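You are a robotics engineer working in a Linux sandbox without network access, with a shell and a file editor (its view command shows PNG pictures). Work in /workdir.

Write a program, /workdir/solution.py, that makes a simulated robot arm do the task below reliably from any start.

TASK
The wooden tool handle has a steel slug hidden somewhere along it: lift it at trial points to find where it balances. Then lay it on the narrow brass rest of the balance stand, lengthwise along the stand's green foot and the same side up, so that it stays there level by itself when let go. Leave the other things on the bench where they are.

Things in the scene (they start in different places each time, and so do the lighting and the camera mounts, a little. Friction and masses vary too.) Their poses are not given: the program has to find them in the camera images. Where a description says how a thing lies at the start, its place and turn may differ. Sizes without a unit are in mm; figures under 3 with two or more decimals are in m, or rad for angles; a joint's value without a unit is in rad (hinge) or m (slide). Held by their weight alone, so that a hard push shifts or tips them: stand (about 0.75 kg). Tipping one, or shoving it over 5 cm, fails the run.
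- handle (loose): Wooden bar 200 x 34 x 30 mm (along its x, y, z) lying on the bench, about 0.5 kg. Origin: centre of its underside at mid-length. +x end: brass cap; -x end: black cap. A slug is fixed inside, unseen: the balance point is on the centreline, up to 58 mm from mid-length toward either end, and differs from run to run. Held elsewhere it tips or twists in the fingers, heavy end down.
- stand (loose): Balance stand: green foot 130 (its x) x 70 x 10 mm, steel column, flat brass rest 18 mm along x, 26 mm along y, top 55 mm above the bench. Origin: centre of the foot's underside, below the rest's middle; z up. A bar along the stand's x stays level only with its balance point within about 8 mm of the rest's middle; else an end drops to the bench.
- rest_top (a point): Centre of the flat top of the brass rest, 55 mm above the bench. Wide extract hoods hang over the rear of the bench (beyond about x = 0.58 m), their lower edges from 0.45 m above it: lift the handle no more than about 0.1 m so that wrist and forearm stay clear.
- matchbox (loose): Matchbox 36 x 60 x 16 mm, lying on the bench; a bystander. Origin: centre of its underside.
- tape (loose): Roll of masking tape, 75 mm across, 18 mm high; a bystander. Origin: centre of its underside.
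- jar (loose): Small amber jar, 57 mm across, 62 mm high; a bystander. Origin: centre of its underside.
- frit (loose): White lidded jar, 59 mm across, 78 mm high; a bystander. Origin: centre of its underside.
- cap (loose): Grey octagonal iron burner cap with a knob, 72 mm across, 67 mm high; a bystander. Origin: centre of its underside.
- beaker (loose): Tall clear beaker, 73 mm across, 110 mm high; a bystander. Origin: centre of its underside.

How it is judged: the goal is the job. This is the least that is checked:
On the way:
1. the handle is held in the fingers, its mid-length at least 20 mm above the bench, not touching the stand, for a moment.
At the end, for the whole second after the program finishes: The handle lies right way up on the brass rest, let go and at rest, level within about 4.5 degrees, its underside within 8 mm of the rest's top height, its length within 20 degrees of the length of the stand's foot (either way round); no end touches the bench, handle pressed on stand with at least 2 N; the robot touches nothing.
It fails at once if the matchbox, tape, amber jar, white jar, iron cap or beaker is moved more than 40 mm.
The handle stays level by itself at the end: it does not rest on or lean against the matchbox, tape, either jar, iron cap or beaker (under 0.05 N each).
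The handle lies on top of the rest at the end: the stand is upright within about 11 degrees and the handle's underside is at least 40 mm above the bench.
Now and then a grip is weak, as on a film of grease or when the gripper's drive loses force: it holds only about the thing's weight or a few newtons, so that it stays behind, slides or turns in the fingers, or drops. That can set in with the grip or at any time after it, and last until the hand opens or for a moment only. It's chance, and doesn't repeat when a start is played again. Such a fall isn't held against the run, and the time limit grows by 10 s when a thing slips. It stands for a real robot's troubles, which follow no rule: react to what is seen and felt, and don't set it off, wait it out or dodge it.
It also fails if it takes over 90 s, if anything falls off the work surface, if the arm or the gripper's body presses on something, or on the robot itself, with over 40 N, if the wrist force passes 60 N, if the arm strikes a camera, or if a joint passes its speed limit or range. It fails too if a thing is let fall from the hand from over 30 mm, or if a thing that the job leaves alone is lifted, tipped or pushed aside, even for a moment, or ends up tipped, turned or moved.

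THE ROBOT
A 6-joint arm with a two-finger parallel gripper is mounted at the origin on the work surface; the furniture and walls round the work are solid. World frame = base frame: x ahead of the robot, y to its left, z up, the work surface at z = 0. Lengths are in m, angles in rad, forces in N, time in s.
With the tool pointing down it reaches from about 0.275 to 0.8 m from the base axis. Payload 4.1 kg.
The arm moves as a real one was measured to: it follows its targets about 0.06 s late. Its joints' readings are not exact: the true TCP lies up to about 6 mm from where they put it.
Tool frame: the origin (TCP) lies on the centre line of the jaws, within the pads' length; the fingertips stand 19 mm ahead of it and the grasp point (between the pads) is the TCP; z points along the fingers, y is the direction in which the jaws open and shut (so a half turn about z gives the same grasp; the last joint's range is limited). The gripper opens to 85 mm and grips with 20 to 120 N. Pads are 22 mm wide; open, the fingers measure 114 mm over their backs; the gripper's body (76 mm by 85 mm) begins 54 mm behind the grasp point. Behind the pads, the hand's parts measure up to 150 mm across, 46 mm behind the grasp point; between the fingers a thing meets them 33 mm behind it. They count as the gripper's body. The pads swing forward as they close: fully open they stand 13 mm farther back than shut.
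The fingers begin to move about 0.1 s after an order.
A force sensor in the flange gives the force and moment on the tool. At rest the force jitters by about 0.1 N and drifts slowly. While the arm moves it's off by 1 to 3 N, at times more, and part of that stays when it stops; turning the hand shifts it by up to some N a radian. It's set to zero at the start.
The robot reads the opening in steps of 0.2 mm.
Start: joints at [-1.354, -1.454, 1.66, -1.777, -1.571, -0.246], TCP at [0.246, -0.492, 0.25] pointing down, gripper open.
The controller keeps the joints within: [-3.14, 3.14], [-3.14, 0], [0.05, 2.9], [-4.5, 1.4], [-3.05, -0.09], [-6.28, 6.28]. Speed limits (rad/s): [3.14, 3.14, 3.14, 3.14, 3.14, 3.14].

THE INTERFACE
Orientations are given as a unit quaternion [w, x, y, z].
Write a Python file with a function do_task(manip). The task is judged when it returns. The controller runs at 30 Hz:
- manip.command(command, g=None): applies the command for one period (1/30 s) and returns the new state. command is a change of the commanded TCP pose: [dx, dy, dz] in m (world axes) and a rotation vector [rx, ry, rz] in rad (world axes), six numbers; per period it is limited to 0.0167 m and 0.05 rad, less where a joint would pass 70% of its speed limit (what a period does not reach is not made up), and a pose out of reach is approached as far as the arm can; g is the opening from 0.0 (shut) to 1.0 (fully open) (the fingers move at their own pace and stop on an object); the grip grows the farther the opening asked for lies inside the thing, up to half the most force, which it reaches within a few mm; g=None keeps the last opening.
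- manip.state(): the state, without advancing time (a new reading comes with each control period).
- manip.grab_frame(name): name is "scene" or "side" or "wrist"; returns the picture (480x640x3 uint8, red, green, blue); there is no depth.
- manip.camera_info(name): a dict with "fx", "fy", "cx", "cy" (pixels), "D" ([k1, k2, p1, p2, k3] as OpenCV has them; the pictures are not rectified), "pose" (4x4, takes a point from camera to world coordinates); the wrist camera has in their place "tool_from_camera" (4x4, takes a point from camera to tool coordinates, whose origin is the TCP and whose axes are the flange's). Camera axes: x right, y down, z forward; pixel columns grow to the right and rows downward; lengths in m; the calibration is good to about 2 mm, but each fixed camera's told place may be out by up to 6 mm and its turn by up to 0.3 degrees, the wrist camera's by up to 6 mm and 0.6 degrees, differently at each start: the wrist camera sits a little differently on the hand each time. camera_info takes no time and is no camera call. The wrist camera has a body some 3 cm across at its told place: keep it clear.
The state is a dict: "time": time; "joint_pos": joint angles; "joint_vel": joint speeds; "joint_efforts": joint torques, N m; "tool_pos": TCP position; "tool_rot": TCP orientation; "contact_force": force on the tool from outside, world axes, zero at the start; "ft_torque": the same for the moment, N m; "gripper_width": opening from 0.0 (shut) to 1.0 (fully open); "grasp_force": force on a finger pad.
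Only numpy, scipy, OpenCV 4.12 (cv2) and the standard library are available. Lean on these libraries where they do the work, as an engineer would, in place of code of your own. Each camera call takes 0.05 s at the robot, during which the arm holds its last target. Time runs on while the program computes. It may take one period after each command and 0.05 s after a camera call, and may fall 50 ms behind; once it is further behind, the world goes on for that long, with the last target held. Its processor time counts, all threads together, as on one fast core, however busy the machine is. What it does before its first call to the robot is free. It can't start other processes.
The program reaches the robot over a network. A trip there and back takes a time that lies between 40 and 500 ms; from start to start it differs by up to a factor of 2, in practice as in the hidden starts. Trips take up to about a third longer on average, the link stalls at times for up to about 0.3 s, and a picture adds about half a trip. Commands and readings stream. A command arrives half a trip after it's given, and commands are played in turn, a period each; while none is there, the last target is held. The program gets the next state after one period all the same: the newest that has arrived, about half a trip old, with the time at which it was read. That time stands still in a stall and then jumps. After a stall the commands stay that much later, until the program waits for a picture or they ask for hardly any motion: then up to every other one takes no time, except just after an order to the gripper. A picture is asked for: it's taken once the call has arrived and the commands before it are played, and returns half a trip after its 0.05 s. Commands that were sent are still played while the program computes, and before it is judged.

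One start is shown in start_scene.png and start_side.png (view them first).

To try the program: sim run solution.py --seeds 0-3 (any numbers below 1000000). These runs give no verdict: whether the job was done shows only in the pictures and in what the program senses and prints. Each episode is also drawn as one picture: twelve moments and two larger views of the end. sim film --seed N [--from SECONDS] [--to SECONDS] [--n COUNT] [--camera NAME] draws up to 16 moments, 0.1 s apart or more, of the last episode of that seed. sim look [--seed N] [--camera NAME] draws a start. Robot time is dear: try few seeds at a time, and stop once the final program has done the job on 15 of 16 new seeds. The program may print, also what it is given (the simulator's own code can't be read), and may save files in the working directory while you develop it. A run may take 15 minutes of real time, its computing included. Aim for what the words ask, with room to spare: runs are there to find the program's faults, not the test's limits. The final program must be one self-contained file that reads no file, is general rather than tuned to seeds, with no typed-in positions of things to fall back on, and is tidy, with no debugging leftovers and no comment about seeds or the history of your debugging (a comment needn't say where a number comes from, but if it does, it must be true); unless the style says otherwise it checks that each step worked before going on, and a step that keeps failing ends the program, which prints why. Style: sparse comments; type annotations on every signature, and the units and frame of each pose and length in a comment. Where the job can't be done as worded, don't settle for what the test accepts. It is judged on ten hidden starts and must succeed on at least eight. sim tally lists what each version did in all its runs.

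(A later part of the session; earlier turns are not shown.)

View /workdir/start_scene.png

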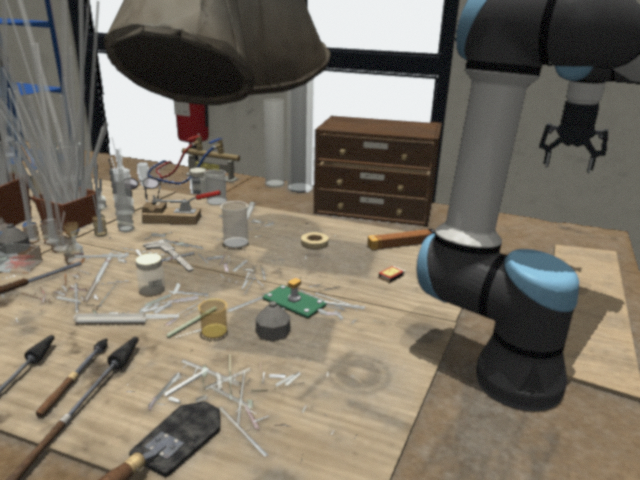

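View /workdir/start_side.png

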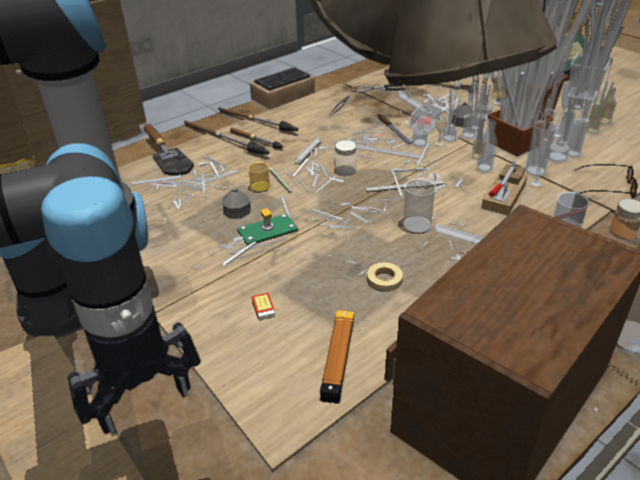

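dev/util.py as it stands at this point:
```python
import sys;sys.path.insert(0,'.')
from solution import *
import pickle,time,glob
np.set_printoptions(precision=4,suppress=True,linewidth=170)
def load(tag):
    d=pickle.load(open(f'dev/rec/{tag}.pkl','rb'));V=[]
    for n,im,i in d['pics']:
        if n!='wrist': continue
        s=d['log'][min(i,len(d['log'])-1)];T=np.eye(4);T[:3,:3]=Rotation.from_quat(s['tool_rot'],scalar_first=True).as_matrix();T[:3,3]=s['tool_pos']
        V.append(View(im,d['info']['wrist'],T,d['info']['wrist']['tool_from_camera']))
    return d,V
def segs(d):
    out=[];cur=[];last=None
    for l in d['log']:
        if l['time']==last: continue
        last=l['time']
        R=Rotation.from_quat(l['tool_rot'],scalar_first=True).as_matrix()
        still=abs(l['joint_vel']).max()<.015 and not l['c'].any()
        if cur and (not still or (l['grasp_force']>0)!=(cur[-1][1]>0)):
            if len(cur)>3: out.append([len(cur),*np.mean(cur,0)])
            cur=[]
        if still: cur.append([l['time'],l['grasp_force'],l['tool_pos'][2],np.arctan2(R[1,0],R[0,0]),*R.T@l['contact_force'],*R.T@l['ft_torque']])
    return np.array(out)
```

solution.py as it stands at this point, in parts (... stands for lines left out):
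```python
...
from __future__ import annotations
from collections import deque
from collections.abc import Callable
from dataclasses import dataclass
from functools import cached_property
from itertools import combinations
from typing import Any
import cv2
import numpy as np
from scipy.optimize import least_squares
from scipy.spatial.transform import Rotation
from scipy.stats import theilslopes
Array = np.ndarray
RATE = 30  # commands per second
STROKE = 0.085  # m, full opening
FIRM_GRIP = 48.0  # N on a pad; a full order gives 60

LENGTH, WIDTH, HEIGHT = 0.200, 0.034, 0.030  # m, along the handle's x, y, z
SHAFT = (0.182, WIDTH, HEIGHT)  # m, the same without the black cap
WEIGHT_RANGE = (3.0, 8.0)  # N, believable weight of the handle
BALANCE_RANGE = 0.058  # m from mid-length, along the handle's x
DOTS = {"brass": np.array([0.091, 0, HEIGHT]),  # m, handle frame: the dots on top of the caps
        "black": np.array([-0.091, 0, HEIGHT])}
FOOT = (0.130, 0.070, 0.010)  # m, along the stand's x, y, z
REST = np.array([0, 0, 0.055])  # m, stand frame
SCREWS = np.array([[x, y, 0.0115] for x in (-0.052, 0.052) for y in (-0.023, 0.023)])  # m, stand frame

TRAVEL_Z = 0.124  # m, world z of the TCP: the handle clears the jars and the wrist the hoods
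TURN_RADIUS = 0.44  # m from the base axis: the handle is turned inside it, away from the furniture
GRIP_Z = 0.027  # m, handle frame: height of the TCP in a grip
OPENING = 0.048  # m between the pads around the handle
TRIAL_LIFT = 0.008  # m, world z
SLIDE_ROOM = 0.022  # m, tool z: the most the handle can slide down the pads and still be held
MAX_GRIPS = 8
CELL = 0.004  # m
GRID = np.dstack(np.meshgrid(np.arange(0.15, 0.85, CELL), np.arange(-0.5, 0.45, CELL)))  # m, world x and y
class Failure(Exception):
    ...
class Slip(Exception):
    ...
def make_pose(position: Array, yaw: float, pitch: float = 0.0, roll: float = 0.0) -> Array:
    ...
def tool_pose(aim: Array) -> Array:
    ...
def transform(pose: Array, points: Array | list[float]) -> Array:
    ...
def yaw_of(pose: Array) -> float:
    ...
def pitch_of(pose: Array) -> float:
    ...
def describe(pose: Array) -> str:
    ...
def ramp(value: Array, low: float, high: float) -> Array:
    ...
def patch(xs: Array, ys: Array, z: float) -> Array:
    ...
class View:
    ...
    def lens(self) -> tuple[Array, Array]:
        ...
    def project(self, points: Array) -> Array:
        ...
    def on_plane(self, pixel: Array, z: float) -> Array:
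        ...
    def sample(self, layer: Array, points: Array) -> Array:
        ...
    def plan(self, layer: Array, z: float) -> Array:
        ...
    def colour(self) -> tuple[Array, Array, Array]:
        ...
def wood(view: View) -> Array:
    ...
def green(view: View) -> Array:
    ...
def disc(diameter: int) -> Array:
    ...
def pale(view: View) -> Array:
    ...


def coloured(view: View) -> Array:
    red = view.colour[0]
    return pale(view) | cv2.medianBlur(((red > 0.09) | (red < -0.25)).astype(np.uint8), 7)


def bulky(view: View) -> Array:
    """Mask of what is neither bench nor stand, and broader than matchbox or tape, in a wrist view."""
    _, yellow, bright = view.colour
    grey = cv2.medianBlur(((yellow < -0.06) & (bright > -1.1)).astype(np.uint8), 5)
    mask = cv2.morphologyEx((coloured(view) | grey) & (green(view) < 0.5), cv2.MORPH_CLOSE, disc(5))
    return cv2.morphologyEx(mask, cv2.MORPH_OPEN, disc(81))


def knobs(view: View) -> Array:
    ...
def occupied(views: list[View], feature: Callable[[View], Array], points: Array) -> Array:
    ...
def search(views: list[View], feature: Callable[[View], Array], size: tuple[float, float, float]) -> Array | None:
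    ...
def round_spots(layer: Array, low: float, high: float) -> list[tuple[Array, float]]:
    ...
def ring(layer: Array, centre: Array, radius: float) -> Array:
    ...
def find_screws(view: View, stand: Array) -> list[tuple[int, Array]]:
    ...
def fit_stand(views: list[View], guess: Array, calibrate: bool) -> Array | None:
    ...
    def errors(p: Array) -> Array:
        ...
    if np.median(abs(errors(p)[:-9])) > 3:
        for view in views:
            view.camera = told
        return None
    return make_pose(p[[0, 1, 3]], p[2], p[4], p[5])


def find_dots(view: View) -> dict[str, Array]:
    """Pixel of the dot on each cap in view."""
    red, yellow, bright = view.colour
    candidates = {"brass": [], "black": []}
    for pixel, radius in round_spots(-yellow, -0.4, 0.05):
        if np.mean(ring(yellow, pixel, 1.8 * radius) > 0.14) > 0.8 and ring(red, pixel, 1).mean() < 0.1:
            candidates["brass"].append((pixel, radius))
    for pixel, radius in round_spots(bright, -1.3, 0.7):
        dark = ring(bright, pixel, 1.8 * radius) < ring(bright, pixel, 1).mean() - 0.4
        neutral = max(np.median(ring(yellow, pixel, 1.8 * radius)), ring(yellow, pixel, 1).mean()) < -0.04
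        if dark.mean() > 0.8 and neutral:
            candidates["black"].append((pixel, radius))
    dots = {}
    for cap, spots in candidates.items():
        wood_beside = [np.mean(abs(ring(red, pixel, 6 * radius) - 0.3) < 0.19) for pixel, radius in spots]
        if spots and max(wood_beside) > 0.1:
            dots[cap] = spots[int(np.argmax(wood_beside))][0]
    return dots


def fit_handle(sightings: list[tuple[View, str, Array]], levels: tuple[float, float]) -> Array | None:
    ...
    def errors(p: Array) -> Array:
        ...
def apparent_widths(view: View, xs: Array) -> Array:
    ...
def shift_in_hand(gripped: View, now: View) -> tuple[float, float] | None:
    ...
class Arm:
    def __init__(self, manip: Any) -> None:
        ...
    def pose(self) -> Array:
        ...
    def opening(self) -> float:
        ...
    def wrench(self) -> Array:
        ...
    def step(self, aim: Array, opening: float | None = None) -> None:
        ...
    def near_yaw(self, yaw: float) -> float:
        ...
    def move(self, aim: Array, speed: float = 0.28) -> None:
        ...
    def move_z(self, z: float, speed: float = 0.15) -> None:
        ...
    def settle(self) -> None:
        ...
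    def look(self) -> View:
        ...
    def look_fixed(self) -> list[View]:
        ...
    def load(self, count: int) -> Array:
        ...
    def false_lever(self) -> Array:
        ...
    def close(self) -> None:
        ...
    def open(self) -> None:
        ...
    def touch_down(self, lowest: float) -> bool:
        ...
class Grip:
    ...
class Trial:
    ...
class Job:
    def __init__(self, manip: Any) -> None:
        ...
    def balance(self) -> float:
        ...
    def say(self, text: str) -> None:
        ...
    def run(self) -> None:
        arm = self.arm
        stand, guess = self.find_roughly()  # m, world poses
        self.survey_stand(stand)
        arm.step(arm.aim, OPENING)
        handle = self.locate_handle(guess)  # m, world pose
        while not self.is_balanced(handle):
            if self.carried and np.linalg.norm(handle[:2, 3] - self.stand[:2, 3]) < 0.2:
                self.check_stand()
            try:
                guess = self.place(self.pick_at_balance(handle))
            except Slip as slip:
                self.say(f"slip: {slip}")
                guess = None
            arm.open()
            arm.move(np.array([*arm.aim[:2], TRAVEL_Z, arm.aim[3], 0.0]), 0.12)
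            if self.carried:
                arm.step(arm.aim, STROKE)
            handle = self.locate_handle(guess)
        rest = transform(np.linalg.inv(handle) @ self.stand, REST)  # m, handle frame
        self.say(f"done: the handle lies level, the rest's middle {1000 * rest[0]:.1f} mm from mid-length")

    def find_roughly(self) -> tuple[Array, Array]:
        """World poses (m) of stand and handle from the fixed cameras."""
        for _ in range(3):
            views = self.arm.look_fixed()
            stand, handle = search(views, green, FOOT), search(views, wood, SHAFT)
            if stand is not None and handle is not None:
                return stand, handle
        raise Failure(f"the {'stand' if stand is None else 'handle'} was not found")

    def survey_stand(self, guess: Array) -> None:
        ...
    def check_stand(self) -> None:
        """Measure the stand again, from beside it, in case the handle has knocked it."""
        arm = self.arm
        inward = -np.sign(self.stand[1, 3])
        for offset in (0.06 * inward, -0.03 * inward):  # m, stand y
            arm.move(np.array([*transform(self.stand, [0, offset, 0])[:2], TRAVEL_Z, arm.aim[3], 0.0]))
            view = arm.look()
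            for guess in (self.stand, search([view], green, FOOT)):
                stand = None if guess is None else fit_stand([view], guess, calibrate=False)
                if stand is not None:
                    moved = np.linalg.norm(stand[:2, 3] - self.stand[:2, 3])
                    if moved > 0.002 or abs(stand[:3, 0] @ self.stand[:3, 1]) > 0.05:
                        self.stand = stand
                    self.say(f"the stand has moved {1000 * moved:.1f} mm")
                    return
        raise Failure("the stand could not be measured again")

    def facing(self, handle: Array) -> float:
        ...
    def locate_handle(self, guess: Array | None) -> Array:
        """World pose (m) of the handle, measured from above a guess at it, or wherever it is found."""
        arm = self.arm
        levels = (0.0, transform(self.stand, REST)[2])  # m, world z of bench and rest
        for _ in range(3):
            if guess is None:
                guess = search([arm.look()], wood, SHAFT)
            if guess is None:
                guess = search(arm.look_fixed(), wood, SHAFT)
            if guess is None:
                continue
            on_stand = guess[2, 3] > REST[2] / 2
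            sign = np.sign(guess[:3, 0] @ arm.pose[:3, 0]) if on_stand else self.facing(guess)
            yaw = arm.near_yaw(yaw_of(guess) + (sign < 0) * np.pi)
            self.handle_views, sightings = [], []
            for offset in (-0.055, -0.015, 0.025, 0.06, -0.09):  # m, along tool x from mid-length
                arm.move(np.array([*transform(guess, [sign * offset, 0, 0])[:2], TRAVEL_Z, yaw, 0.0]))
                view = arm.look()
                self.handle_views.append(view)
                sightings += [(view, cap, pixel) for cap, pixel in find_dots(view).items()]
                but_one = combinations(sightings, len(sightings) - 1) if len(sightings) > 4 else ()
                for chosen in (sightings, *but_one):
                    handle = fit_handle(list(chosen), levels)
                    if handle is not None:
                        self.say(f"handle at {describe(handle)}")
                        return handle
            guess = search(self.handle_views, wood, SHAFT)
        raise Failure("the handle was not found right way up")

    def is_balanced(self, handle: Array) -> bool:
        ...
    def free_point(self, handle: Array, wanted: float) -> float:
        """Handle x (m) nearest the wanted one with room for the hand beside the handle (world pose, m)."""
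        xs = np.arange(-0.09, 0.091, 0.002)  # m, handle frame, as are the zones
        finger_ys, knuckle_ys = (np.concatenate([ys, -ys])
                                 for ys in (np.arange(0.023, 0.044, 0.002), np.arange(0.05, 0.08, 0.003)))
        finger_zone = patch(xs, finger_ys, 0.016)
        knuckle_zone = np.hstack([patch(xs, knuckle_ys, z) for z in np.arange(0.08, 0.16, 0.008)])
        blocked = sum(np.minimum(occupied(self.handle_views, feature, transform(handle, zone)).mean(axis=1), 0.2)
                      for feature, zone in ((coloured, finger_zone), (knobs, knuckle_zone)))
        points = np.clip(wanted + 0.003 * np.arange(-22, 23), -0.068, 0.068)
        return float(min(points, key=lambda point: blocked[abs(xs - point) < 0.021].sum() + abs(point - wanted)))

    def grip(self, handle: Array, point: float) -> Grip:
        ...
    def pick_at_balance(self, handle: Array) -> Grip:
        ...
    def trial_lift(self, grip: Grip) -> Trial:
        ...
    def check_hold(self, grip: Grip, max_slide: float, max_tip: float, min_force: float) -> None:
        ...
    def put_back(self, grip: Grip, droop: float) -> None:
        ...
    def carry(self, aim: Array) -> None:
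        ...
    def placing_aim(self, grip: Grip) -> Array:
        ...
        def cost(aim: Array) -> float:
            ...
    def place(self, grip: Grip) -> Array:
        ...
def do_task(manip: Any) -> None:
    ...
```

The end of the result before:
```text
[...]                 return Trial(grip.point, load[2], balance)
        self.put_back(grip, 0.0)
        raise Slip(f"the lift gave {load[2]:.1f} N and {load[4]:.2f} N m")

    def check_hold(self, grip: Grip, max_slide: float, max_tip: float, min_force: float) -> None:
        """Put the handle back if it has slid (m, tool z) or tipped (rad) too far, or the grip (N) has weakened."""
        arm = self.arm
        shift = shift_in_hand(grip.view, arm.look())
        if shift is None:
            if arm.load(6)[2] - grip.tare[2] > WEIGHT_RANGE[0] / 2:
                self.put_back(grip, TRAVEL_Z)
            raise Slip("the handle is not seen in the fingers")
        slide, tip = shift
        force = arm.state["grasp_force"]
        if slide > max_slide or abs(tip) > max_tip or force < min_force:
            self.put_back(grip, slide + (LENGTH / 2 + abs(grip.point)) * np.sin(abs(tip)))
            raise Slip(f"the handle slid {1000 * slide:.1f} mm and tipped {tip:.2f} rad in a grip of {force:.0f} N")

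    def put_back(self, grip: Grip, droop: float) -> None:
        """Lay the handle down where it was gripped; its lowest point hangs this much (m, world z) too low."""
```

```bash
cd /workdir; python3 - <<'E'
s=open('solution.py').read()
def rep(a,b):
    global s
    assert s.count(a)==1,(s.count(a),a)
    s=s.replace(a,b)
rep("ring(yellow, pixel, 1).mean()) < -0.04","ring(yellow, pixel, 1).mean()) < -0.02")
rep("def bulky(",'''def clutter(view: View) -> Array:
    """Mask of the coloured things and of the white tray next to the matchbox's red, in a wrist view."""
    red, yellow, _ = view.colour
    by_matchbox = cv2.distanceTransform((red < 0.55).astype(np.uint8), cv2.DIST_L2, 3) < 25
    return coloured(view) | (by_matchbox & (yellow < -0.05))


def bulky(''')
rep("((coloured, finger_zone)","((clutter, finger_zone)")
rep("if self.carried and np.linalg.norm(handle[:2, 3] - self.stand[:2, 3]) < 0.2:","if self.carried and self.near_stand(handle):")
rep("            if self.carried:\n                arm.step(arm.aim, STROKE)","            if self.carried and self.near_stand(arm.pose):\n                arm.step(arm.aim, STROKE)  # clear of a handle that leans on the rest")
rep("    def find_roughly(",'''    def near_stand(self, pose: Array) -> bool:
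        """Whether a world pose (m) is within a handle's length of the stand."""
        return bool(np.linalg.norm(pose[:2, 3] - self.stand[:2, 3]) < LENGTH)

    def find_roughly(''')
rep("self.stand[:2, 3])\n                    if moved","self.stand[:2, 3])  # m, world\n                    if moved")
open('solution.py','w').write(s)
E
cat > dev/t12.py <<'E'
from util import *
d,V=load('028736');d,W=load('629956');d,U=load('728111')
o=[np.vstack([v.image[...,::-1],cv2.cvtColor(clutter(v)*255,8)]) for v in (V[4],W[4],U[4])]
cv2.imwrite('dev/o.png',cv2.resize(np.hstack(o),None,fx=.5,fy=.5))
E
python3 dev/t12.py && sim run solution.py --seeds 200-205
```

View /workdir/dev/o.png

```text
seed 200: ran (42.99 s, 0.66 s of it while the program computed)
  peaks (forces smoothed over 0.04 s; joint_speed as a share of its limit): {'wrist_N': 9.18, 'joint_speed': 0.39}
  printed:
      8.2 s  stand at (0.586, 0.102, -0.000) m, yaw -0.07 rad, pitch 0.00 rad
     11.3 s  handle at (0.564, -0.221, -0.003) m, yaw -1.60 rad, pitch 0.00 rad
     16.9 s  lifted at 0.0 mm: 4.91 N, balances at -13.8 mm
     25.1 s  lifted at -13.8 mm: 5.28 N, balances at -13.3 mm
     37.4 s  touched the rest -2.6 mm from its expected height
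     41.5 s  handle at (0.599, 0.101, 0.052) m, yaw -0.08 rad, pitch 0.00 rad
     41.5 s  done: the handle lies level, the rest's middle -13.3 mm from mid-length
seed 201: ran (43.34 s, 0.86 s of it while the program computed)
  peaks (forces smoothed over 0.04 s; joint_speed as a share of its limit): {'wrist_N': 9.56, 'joint_speed': 0.39}
  printed:
      8.0 s  stand at (0.498, 0.131, -0.001) m, yaw 0.04 rad, pitch 0.00 rad
     11.2 s  handle at (0.469, -0.208, -0.004) m, yaw -1.99 rad, pitch 0.00 rad
     18.8 s  lifted at 0.0 mm: 5.46 N, balances at 46.4 mm
     26.7 s  lifted at 46.4 mm: 5.53 N, balances at 49.4 mm
     38.1 s  touched the rest -2.7 mm from its expected height
     41.9 s  handle at (0.448, 0.129, 0.052) m, yaw 0.05 rad, pitch -0.00 rad
     41.9 s  done: the handle lies level, the rest's middle 50.5 mm from mid-length
seed 202: ran (41.3 s, 0.72 s of it while the program computed)
  peaks (forces smoothed over 0.04 s; joint_speed as a share of its limit): {'wrist_N': 12.66, 'joint_speed': 0.47}
  printed:
      7.7 s  stand at (0.503, -0.041, -0.001) m, yaw 0.29 rad, pitch 0.00 rad
     10.4 s  handle at (0.528, -0.205, -0.003) m, yaw -2.13 rad, pitch 0.00 rad
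     15.7 s  lifted at 0.0 mm: 5.53 N, balances at 40.1 mm
     24.3 s  lifted at 40.1 mm: 5.40 N, balances at 44.4 mm
     36.8 s  touched the rest -2.3 mm from its expected height
     39.9 s  handle at (0.460, -0.053, 0.051) m, yaw 0.29 rad, pitch -0.00 rad
     39.9 s  done: the handle lies level, the rest's middle 44.3 mm from mid-length
seed 203: ran (42.52 s, 0.74 s of it while the program computed)
  peaks (forces smoothed over 0.04 s; joint_speed as a share of its limit): {'wrist_N': 14.81, 'joint_speed': 0.39}
  printed:
      7.8 s  stand at (0.523, -0.006, -0.002) m, yaw -0.03 rad, pitch 0.00 rad
      9.9 s  handle at (0.468, -0.126, -0.005) m, yaw 2.81 rad, pitch -0.00 rad
     15.7 s  lifted at 0.0 mm: 5.23 N, balances at 36.8 mm
     24.4 s  lifted at 36.8 mm: 5.29 N, balances at 40.3 mm
     36.9 s  touched the rest -2.6 mm from its expected height
     41.1 s  handle at (0.482, -0.004, 0.050) m, yaw -0.04 rad, pitch 0.00 rad
     41.1 s  done: the handle lies level, the rest's middle 40.8 mm from mid-length
seed 204: ran (39.15 s, 0.46 s of it while the program computed)
  peaks (forces smoothed over 0.04 s; joint_speed as a share of its limit): {'wrist_N': 10.47, 'joint_speed': 0.47}
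  printed:
      7.6 s  stand at (0.576, -0.040, -0.000) m, yaw -0.16 rad, pitch 0.00 rad
      9.9 s  handle at (0.531, -0.167, -0.003) m, yaw 0.33 rad, pitch -0.00 rad
     15.4 s  lifted at 0.0 mm: 5.58 N, balances at 26.0 mm
     23.3 s  lifted at 26.0 mm: 5.13 N, balances at 28.9 mm
     34.0 s  touched the rest -2.7 mm from its expected height
     37.7 s  handle at (0.548, -0.036, 0.052) m, yaw -0.16 rad, pitch 0.00 rad
     37.7 s  done: the handle lies level, the rest's middle 28.0 mm from mid-length
seed 205: ran (43.63 s, 0.76 s of it while the program computed)
  peaks (forces smoothed over 0.04 s; joint_speed as a share of its limit): {'wrist_N': 6.82, 'joint_speed': 0.39}
  printed:
      8.6 s  stand at (0.497, 0.157, 0.002) m, yaw -0.31 rad, pitch 0.00 rad
     11.9 s  handle at (0.561, -0.132, -0.001) m, yaw -1.25 rad, pitch 0.00 rad
     17.6 s  lifted at 0.0 mm: 5.89 N, balances at 49.8 mm
     25.9 s  lifted at 49.8 mm: 5.78 N, balances at 52.0 mm
     38.3 s  touched the rest -2.6 mm from its expected height
     42.1 s  handle at (0.448, 0.173, 0.054) m, yaw -0.31 rad, pitch 0.00 rad
     42.1 s  done: the handle lies level, the rest's middle 51.6 mm from mid-length
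seed 200 drawn, picture: /workdir/pics/film_23_200.png
seed 201 drawn, picture: /workdir/pics/film_23_201.png
seed 202 drawn, picture: /workdir/pics/film_23_202.png
seed 203 drawn, picture: /workdir/pics/film_23_203.png
seed 204 drawn, picture: /workdir/pics/film_23_204.png
seed 205 drawn, picture: /workdir/pics/film_23_205.png
6 run
```

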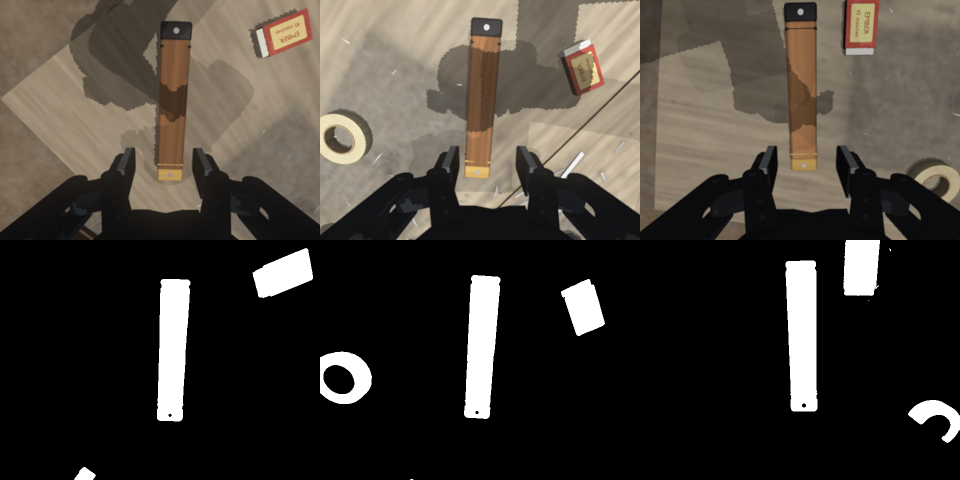

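```bash
cd /workdir; cat > dev/t13.py <<'E'
from util import *
import solution
ls=solution.least_squares;res=[]
def spy(*a,**k):
    r=ls(*a,**k)
    if len(r.x)==4: res.append((abs(r.fun).max(),r.x[2]-S[2,3]))
    return r
solution.least_squares=spy
sets=[]
for f in sorted(glob.glob('dev/rec/*.pkl')):
    d,V=load(f[-10:-4]);S=fit_stand(V[:3],search(V[:3],green,FOOT),True)
    for v in V: v.camera=V[0].camera
    sets.append((S,[(v,c,p) for v in V[3:5] for c,p in find_dots(v).items()]))
for h in (.089,.0895,.09,.0905,.091):
    DOTS['brass'][0]=h;DOTS['black'][0]=-h;res.clear()
    for S,sg in sets: fit_handle(sg,(0,.055))
    r=np.array(res);print(h,'px %.2f'%r[:,0].mean(),'handle z - stand z, mm: %.2f +- %.2f'%(1e3*r[:,1].mean(),1e3*r[:,1].std()))
E
python3 dev/t13.py
```

```text
0.089 px 21.10 handle z - stand z, mm: -31.32 +- 106.79
0.0895 px 21.06 handle z - stand z, mm: -32.65 +- 106.98
0.09 px 21.05 handle z - stand z, mm: -33.97 +- 107.17
0.0905 px 21.04 handle z - stand z, mm: -35.30 +- 107.36
0.091 px 21.10 handle z - stand z, mm: -36.62 +- 107.55
```

```bash
cd /workdir; sed -i 's/r=np.array(res);/r=np.array(res);r=r[r[:,0]<5];print(len(r),end=" ");/' dev/t13.py; python3 dev/t13.py; python3 - <<'E'
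import sys;sys.path.insert(0,'dev')
from util import *
d,V=load('880245');print([v.mount[:3,3] for v in V[3:5]]);d,V=load('636650');print([find_dots(v) for v in V[3:5]])
for f in sorted(glob.glob('dev/rec/*.pkl')):
    d,V=load(f[-10:-4]);print(f,fit_handle([(v,c,p) for v in V[3:5] for c,p in find_dots(v).items()],(0,.055)) is not None,[{c:p.round() for c,p in find_dots(v).items()} for v in V[3:5]])
E
```

```text
10 0.089 px 0.48 handle z - stand z, mm: 2.45 +- 0.26
10 0.0895 px 0.45 handle z - stand z, mm: 1.18 +- 0.23
10 0.09 px 0.45 handle z - stand z, mm: -0.08 +- 0.22
10 0.0905 px 0.45 handle z - stand z, mm: -1.35 +- 0.25
10 0.091 px 0.52 handle z - stand z, mm: -2.61 +- 0.31
[array([ 0.4738, -0.1363,  0.124 ]), array([ 0.5062, -0.1598,  0.124 ])]
[{'brass': array([305.1467,   7.1984]), 'black': array([322.6249, 316.5507])}, {'brass': array([307.0383,  88.6409]), 'black': array([323.3646, 368.7058])}]
dev/rec/028736.pkl True [{'brass': array([340., 296.])}, {'brass': array([339., 350.]), 'black': array([352.,  61.])}]
dev/rec/034852.pkl True [{'brass': array([349., 282.])}, {'brass': array([349., 337.]), 'black': array([344.,  38.])}]
dev/rec/089373.pkl True [{'brass': array([327., 278.])}, {'brass': array([328., 332.]), 'black': array([346.,  42.])}]
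dev/rec/182805.pkl True [{'brass': array([338.,  40.]), 'black': array([278., 329.])}, {'brass': array([338., 117.]), 'black': array([281., 379.])}]
dev/rec/260101.pkl True [{'brass': array([337., 294.])}, {'brass': array([337., 348.]), 'black': array([361.,  57.])}]
dev/rec/479677.pkl False [{'brass': array([329., 286.]), 'black': array([ 68., 464.])}, {'brass': array([329., 339.]), 'black': array([327.,  52.])}]
dev/rec/629956.pkl True [{'brass': array([313., 290.])}, {'brass': array([314., 345.]), 'black': array([333.,  54.])}]
dev/rec/636650.pkl True [{'brass': array([305.,   7.]), 'black': array([323., 317.])}, {'brass': array([307.,  89.]), 'black': array([323., 369.])}]
dev/rec/728111.pkl True [{'brass': array([327., 273.])}, {'brass': array([328., 330.]), 'black': array([321.,  23.])}]
dev/rec/750265.pkl True [{'brass': array([289., 305.])}, {'brass': array([292., 359.]), 'black': array([345.,  73.])}]
dev/rec/880245.pkl True [{'brass': array([343., 163.]), 'black': array([340., 417.])}, {'brass': array([343.,  89.]), 'black': array([340., 370.])}]
```

```bash
cd /workdir; python3 - <<'E'
s=open('solution.py').read()
def rep(a,b):
    global s
    assert s.count(a)==1,(s.count(a),a)
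    s=s.replace(a,b)
rep("[0.091, 0, HEIGHT]","[0.090, 0, HEIGHT]");rep("[-0.091, 0, HEIGHT]","[-0.090, 0, HEIGHT]")
rep('''def find_dots(view: View) -> dict[str, Array]:
    """Pixel of the dot on each cap in view."""''','''def find_dots(view: View, guess: Array) -> dict[str, Array]:
    """Pixel of the dot on each cap in view, near the axis of the handle's guessed world pose (m)."""''')
rep('''    for cap, spots in candidates.items():
''','''    for cap, spots in candidates.items():
        spots = [(pixel, radius) for pixel, radius in spots
                 if abs((view.on_plane(pixel, guess[2, 3] + HEIGHT) - guess[:3, 3]) @ guess[:3, 1]) < 0.055]
''')
rep("find_dots(view).items()","find_dots(view, guess).items()")
open('solution.py','w').write(s)
E
python3 - <<'E'
import sys;sys.path.insert(0,'dev')
from util import *
for f in sorted(glob.glob('dev/rec/*.pkl')):
    d,V=load(f[-10:-4]);g=make_pose([*V[4].mount[:2,3],0],yaw_of(V[4].mount))
    print(fit_handle([(v,c,p) for v in V[3:5] for c,p in find_dots(v,g).items()],(0,.055)) is not None,end=' ')
E
awk 'length>120{print FNR}' solution.py; sim run solution.py --seeds 300-307
```

```text
True True True True True True True True True True True seed 300: ran (39.93 s, 0.7 s of it while the program computed)
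  peaks (forces smoothed over 0.04 s; joint_speed as a share of its limit): {'wrist_N': 10.69, 'joint_speed': 0.39}
  printed:
      6.7 s  stand at (0.399, -0.232, 0.001) m, yaw 0.17 rad, pitch 0.00 rad
      9.4 s  handle at (0.421, 0.042, 0.001) m, yaw 3.03 rad, pitch -0.00 rad
     14.8 s  lifted at 0.0 mm: 5.26 N, balances at 4.8 mm
     23.4 s  lifted at 4.8 mm: 4.82 N, balances at 6.2 mm
     34.5 s  touched the rest +0.2 mm from its expected height
     38.5 s  handle at (0.405, -0.232, 0.056) m, yaw -2.98 rad, pitch 0.00 rad
     38.5 s  done: the handle lies level, the rest's middle 5.7 mm from mid-length
seed 301: ran (49.78 s, 1.01 s of it while the program computed)
  peaks (forces smoothed over 0.04 s; joint_speed as a share of its limit): {'wrist_N': 10.03, 'joint_speed': 0.39}
  printed:
      7.1 s  stand at (0.579, -0.180, -0.000) m, yaw -0.35 rad, pitch 0.00 rad
      9.3 s  handle at (0.488, 0.021, -0.000) m, yaw 2.68 rad, pitch -0.00 rad
     14.4 s  lifted at 21.0 mm: 5.14 N, balances at 9.7 mm
     23.6 s  slip: the handle slid 3.7 mm and tipped -0.04 rad in a grip of 65 N
     26.9 s  handle at (0.488, 0.021, -0.000) m, yaw 2.68 rad, pitch -0.00 rad
     32.1 s  lifted at 15.7 mm: 5.46 N, balances at 10.1 mm
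     40.3 s  touched the rest +0.4 mm from its expected height
     48.4 s  handle at (0.589, -0.184, 0.055) m, yaw 2.79 rad, pitch -0.00 rad
     48.4 s  done: the handle lies level, the rest's middle 10.1 mm from mid-length
seed 302: ran (50.7 s, 0.82 s of it while the program computed)
  peaks (forces smoothed over 0.04 s; joint_speed as a share of its limit): {'wrist_N': 9.52, 'joint_speed': 0.51}
  printed:
      7.3 s  stand at (0.486, -0.128, 0.000) m, yaw 0.18 rad, pitch 0.00 rad
      9.9 s  handle at (0.429, 0.087, -0.000) m, yaw -0.76 rad, pitch 0.00 rad
     17.4 s  slip: the handle slid 7.8 mm and tipped -0.00 rad in a grip of 31 N
     20.9 s  handle at (0.428, 0.087, -0.000) m, yaw -0.77 rad, pitch 0.00 rad
     26.5 s  lifted at 0.0 mm: 5.13 N, balances at 48.0 mm
     35.3 s  lifted at 48.0 mm: 5.07 N, balances at 52.4 mm
     45.7 s  touched the rest +0.1 mm from its expected height
     49.3 s  handle at (0.435, -0.138, 0.055) m, yaw 0.18 rad, pitch -0.00 rad
     49.3 s  done: the handle lies level, the rest's middle 51.9 mm from mid-length
seed 303: ran (36.65 s, 0.57 s of it while the program computed)
  peaks (forces smoothed over 0.04 s; joint_speed as a share of its limit): {'wrist_N': 9.94, 'joint_speed': 0.48}
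  printed:
      6.3 s  stand at (0.456, -0.236, 0.001) m, yaw 0.28 rad, pitch 0.00 rad
      9.1 s  handle at (0.575, 0.003, 0.001) m, yaw 1.45 rad, pitch -0.00 rad
     14.2 s  lifted at 0.0 mm: 5.37 N, balances at -17.7 mm
     21.5 s  lifted at -17.7 mm: 5.76 N, balances at -17.6 mm
     31.8 s  touched the rest +0.0 mm from its expected height
     35.3 s  handle at (0.439, -0.241, 0.055) m, yaw -2.86 rad, pitch 0.00 rad
     35.3 s  done: the handle lies level, the rest's middle -17.9 mm from mid-length
seed 304: ran (41.83 s, 0.68 s of it while the program computed)
  peaks (forces smoothed over 0.04 s; joint_speed as a share of its limit): {'wrist_N': 13.32, 'joint_speed': 0.39}
  printed:
      7.7 s  stand at (0.458, 0.036, -0.000) m, yaw -0.38 rad, pitch -0.00 rad
     11.1 s  handle at (0.463, -0.132, -0.000) m, yaw -0.81 rad, pitch 0.00 rad
     16.2 s  lifted at 0.0 mm: 5.10 N, balances at -45.5 mm
     24.6 s  lifted at -45.5 mm: 5.00 N, balances at -48.2 mm
     36.7 s  touched the rest +0.3 mm from its expected height
     40.4 s  handle at (0.413, 0.055, 0.054) m, yaw 2.76 rad, pitch -0.00 rad
     40.4 s  done: the handle lies level, the rest's middle -48.5 mm from mid-length
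seed 305: ran (50.33 s, 0.59 s of it while the program computed)
  peaks (forces smoothed over 0.04 s; joint_speed as a share of its limit): {'wrist_N': 9.74, 'joint_speed': 0.39}
  printed:
      6.6 s  stand at (0.413, -0.170, -0.001) m, yaw 0.03 rad, pitch -0.00 rad
      9.9 s  handle at (0.545, 0.169, -0.001) m, yaw 1.32 rad, pitch -0.00 rad
     17.1 s  slip: the handle slid 1.5 mm and tipped -0.05 rad in a grip of 60 N
     20.3 s  handle at (0.545, 0.168, -0.001) m, yaw 1.32 rad, pitch -0.00 rad
     25.6 s  lifted at 0.0 mm: 5.52 N, balances at 27.9 mm
     33.0 s  lifted at 27.9 mm: 5.64 N, balances at 29.0 mm
     45.5 s  touched the rest -0.2 mm from its expected height
     48.9 s  handle at (0.384, -0.171, 0.054) m, yaw 0.03 rad, pitch -0.00 rad
     48.9 s  done: the handle lies level, the rest's middle 29.0 mm from mid-length
seed 306: ran (39.08 s, 0.94 s of it while the program computed)
  peaks (forces smoothed over 0.04 s; joint_speed as a share of its limit): {'wrist_N': 11.2, 'joint_speed': 0.39}
  printed:
      6.9 s  stand at (0.366, -0.226, -0.000) m, yaw -0.37 rad, pitch 0.00 rad
      9.8 s  handle at (0.498, 0.038, -0.000) m, yaw -0.29 rad, pitch 0.00 rad
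     15.1 s  lifted at 0.0 mm: 5.11 N, balances at 6.4 mm
     23.1 s  lifted at 6.4 mm: 5.42 N, balances at 6.1 mm
     34.0 s  touched the rest +0.4 mm from its expected height
     37.7 s  handle at (0.360, -0.224, 0.055) m, yaw -0.37 rad, pitch 0.00 rad
     37.7 s  done: the handle lies level, the rest's middle 5.9 mm from mid-length
seed 307: ran (27.27 s, 0.94 s of it while the program computed)
  peaks (forces smoothed over 0.04 s; joint_speed as a share of its limit): {'wrist_N': 4.12, 'joint_speed': 0.39}
  printed:
      8.5 s  stand at (0.537, 0.091, -0.000) m, yaw 0.30 rad, pitch 0.00 rad
     25.8 s  giving up: the handle was not found right way up
seed 300 drawn, picture: /workdir/pics/film_31_300.png
seed 301 drawn, picture: /workdir/pics/film_31_301.png
seed 302 drawn, picture: /workdir/pics/film_31_302.png
seed 303 drawn, picture: /workdir/pics/film_31_303.png
seed 304 drawn, picture: /workdir/pics/film_31_304.png
seed 305 drawn, picture: /workdir/pics/film_31_305.png
seed 306 drawn, picture: /workdir/pics/film_31_306.png
seed 307 drawn, picture: /workdir/pics/film_31_307.png
8 run
```

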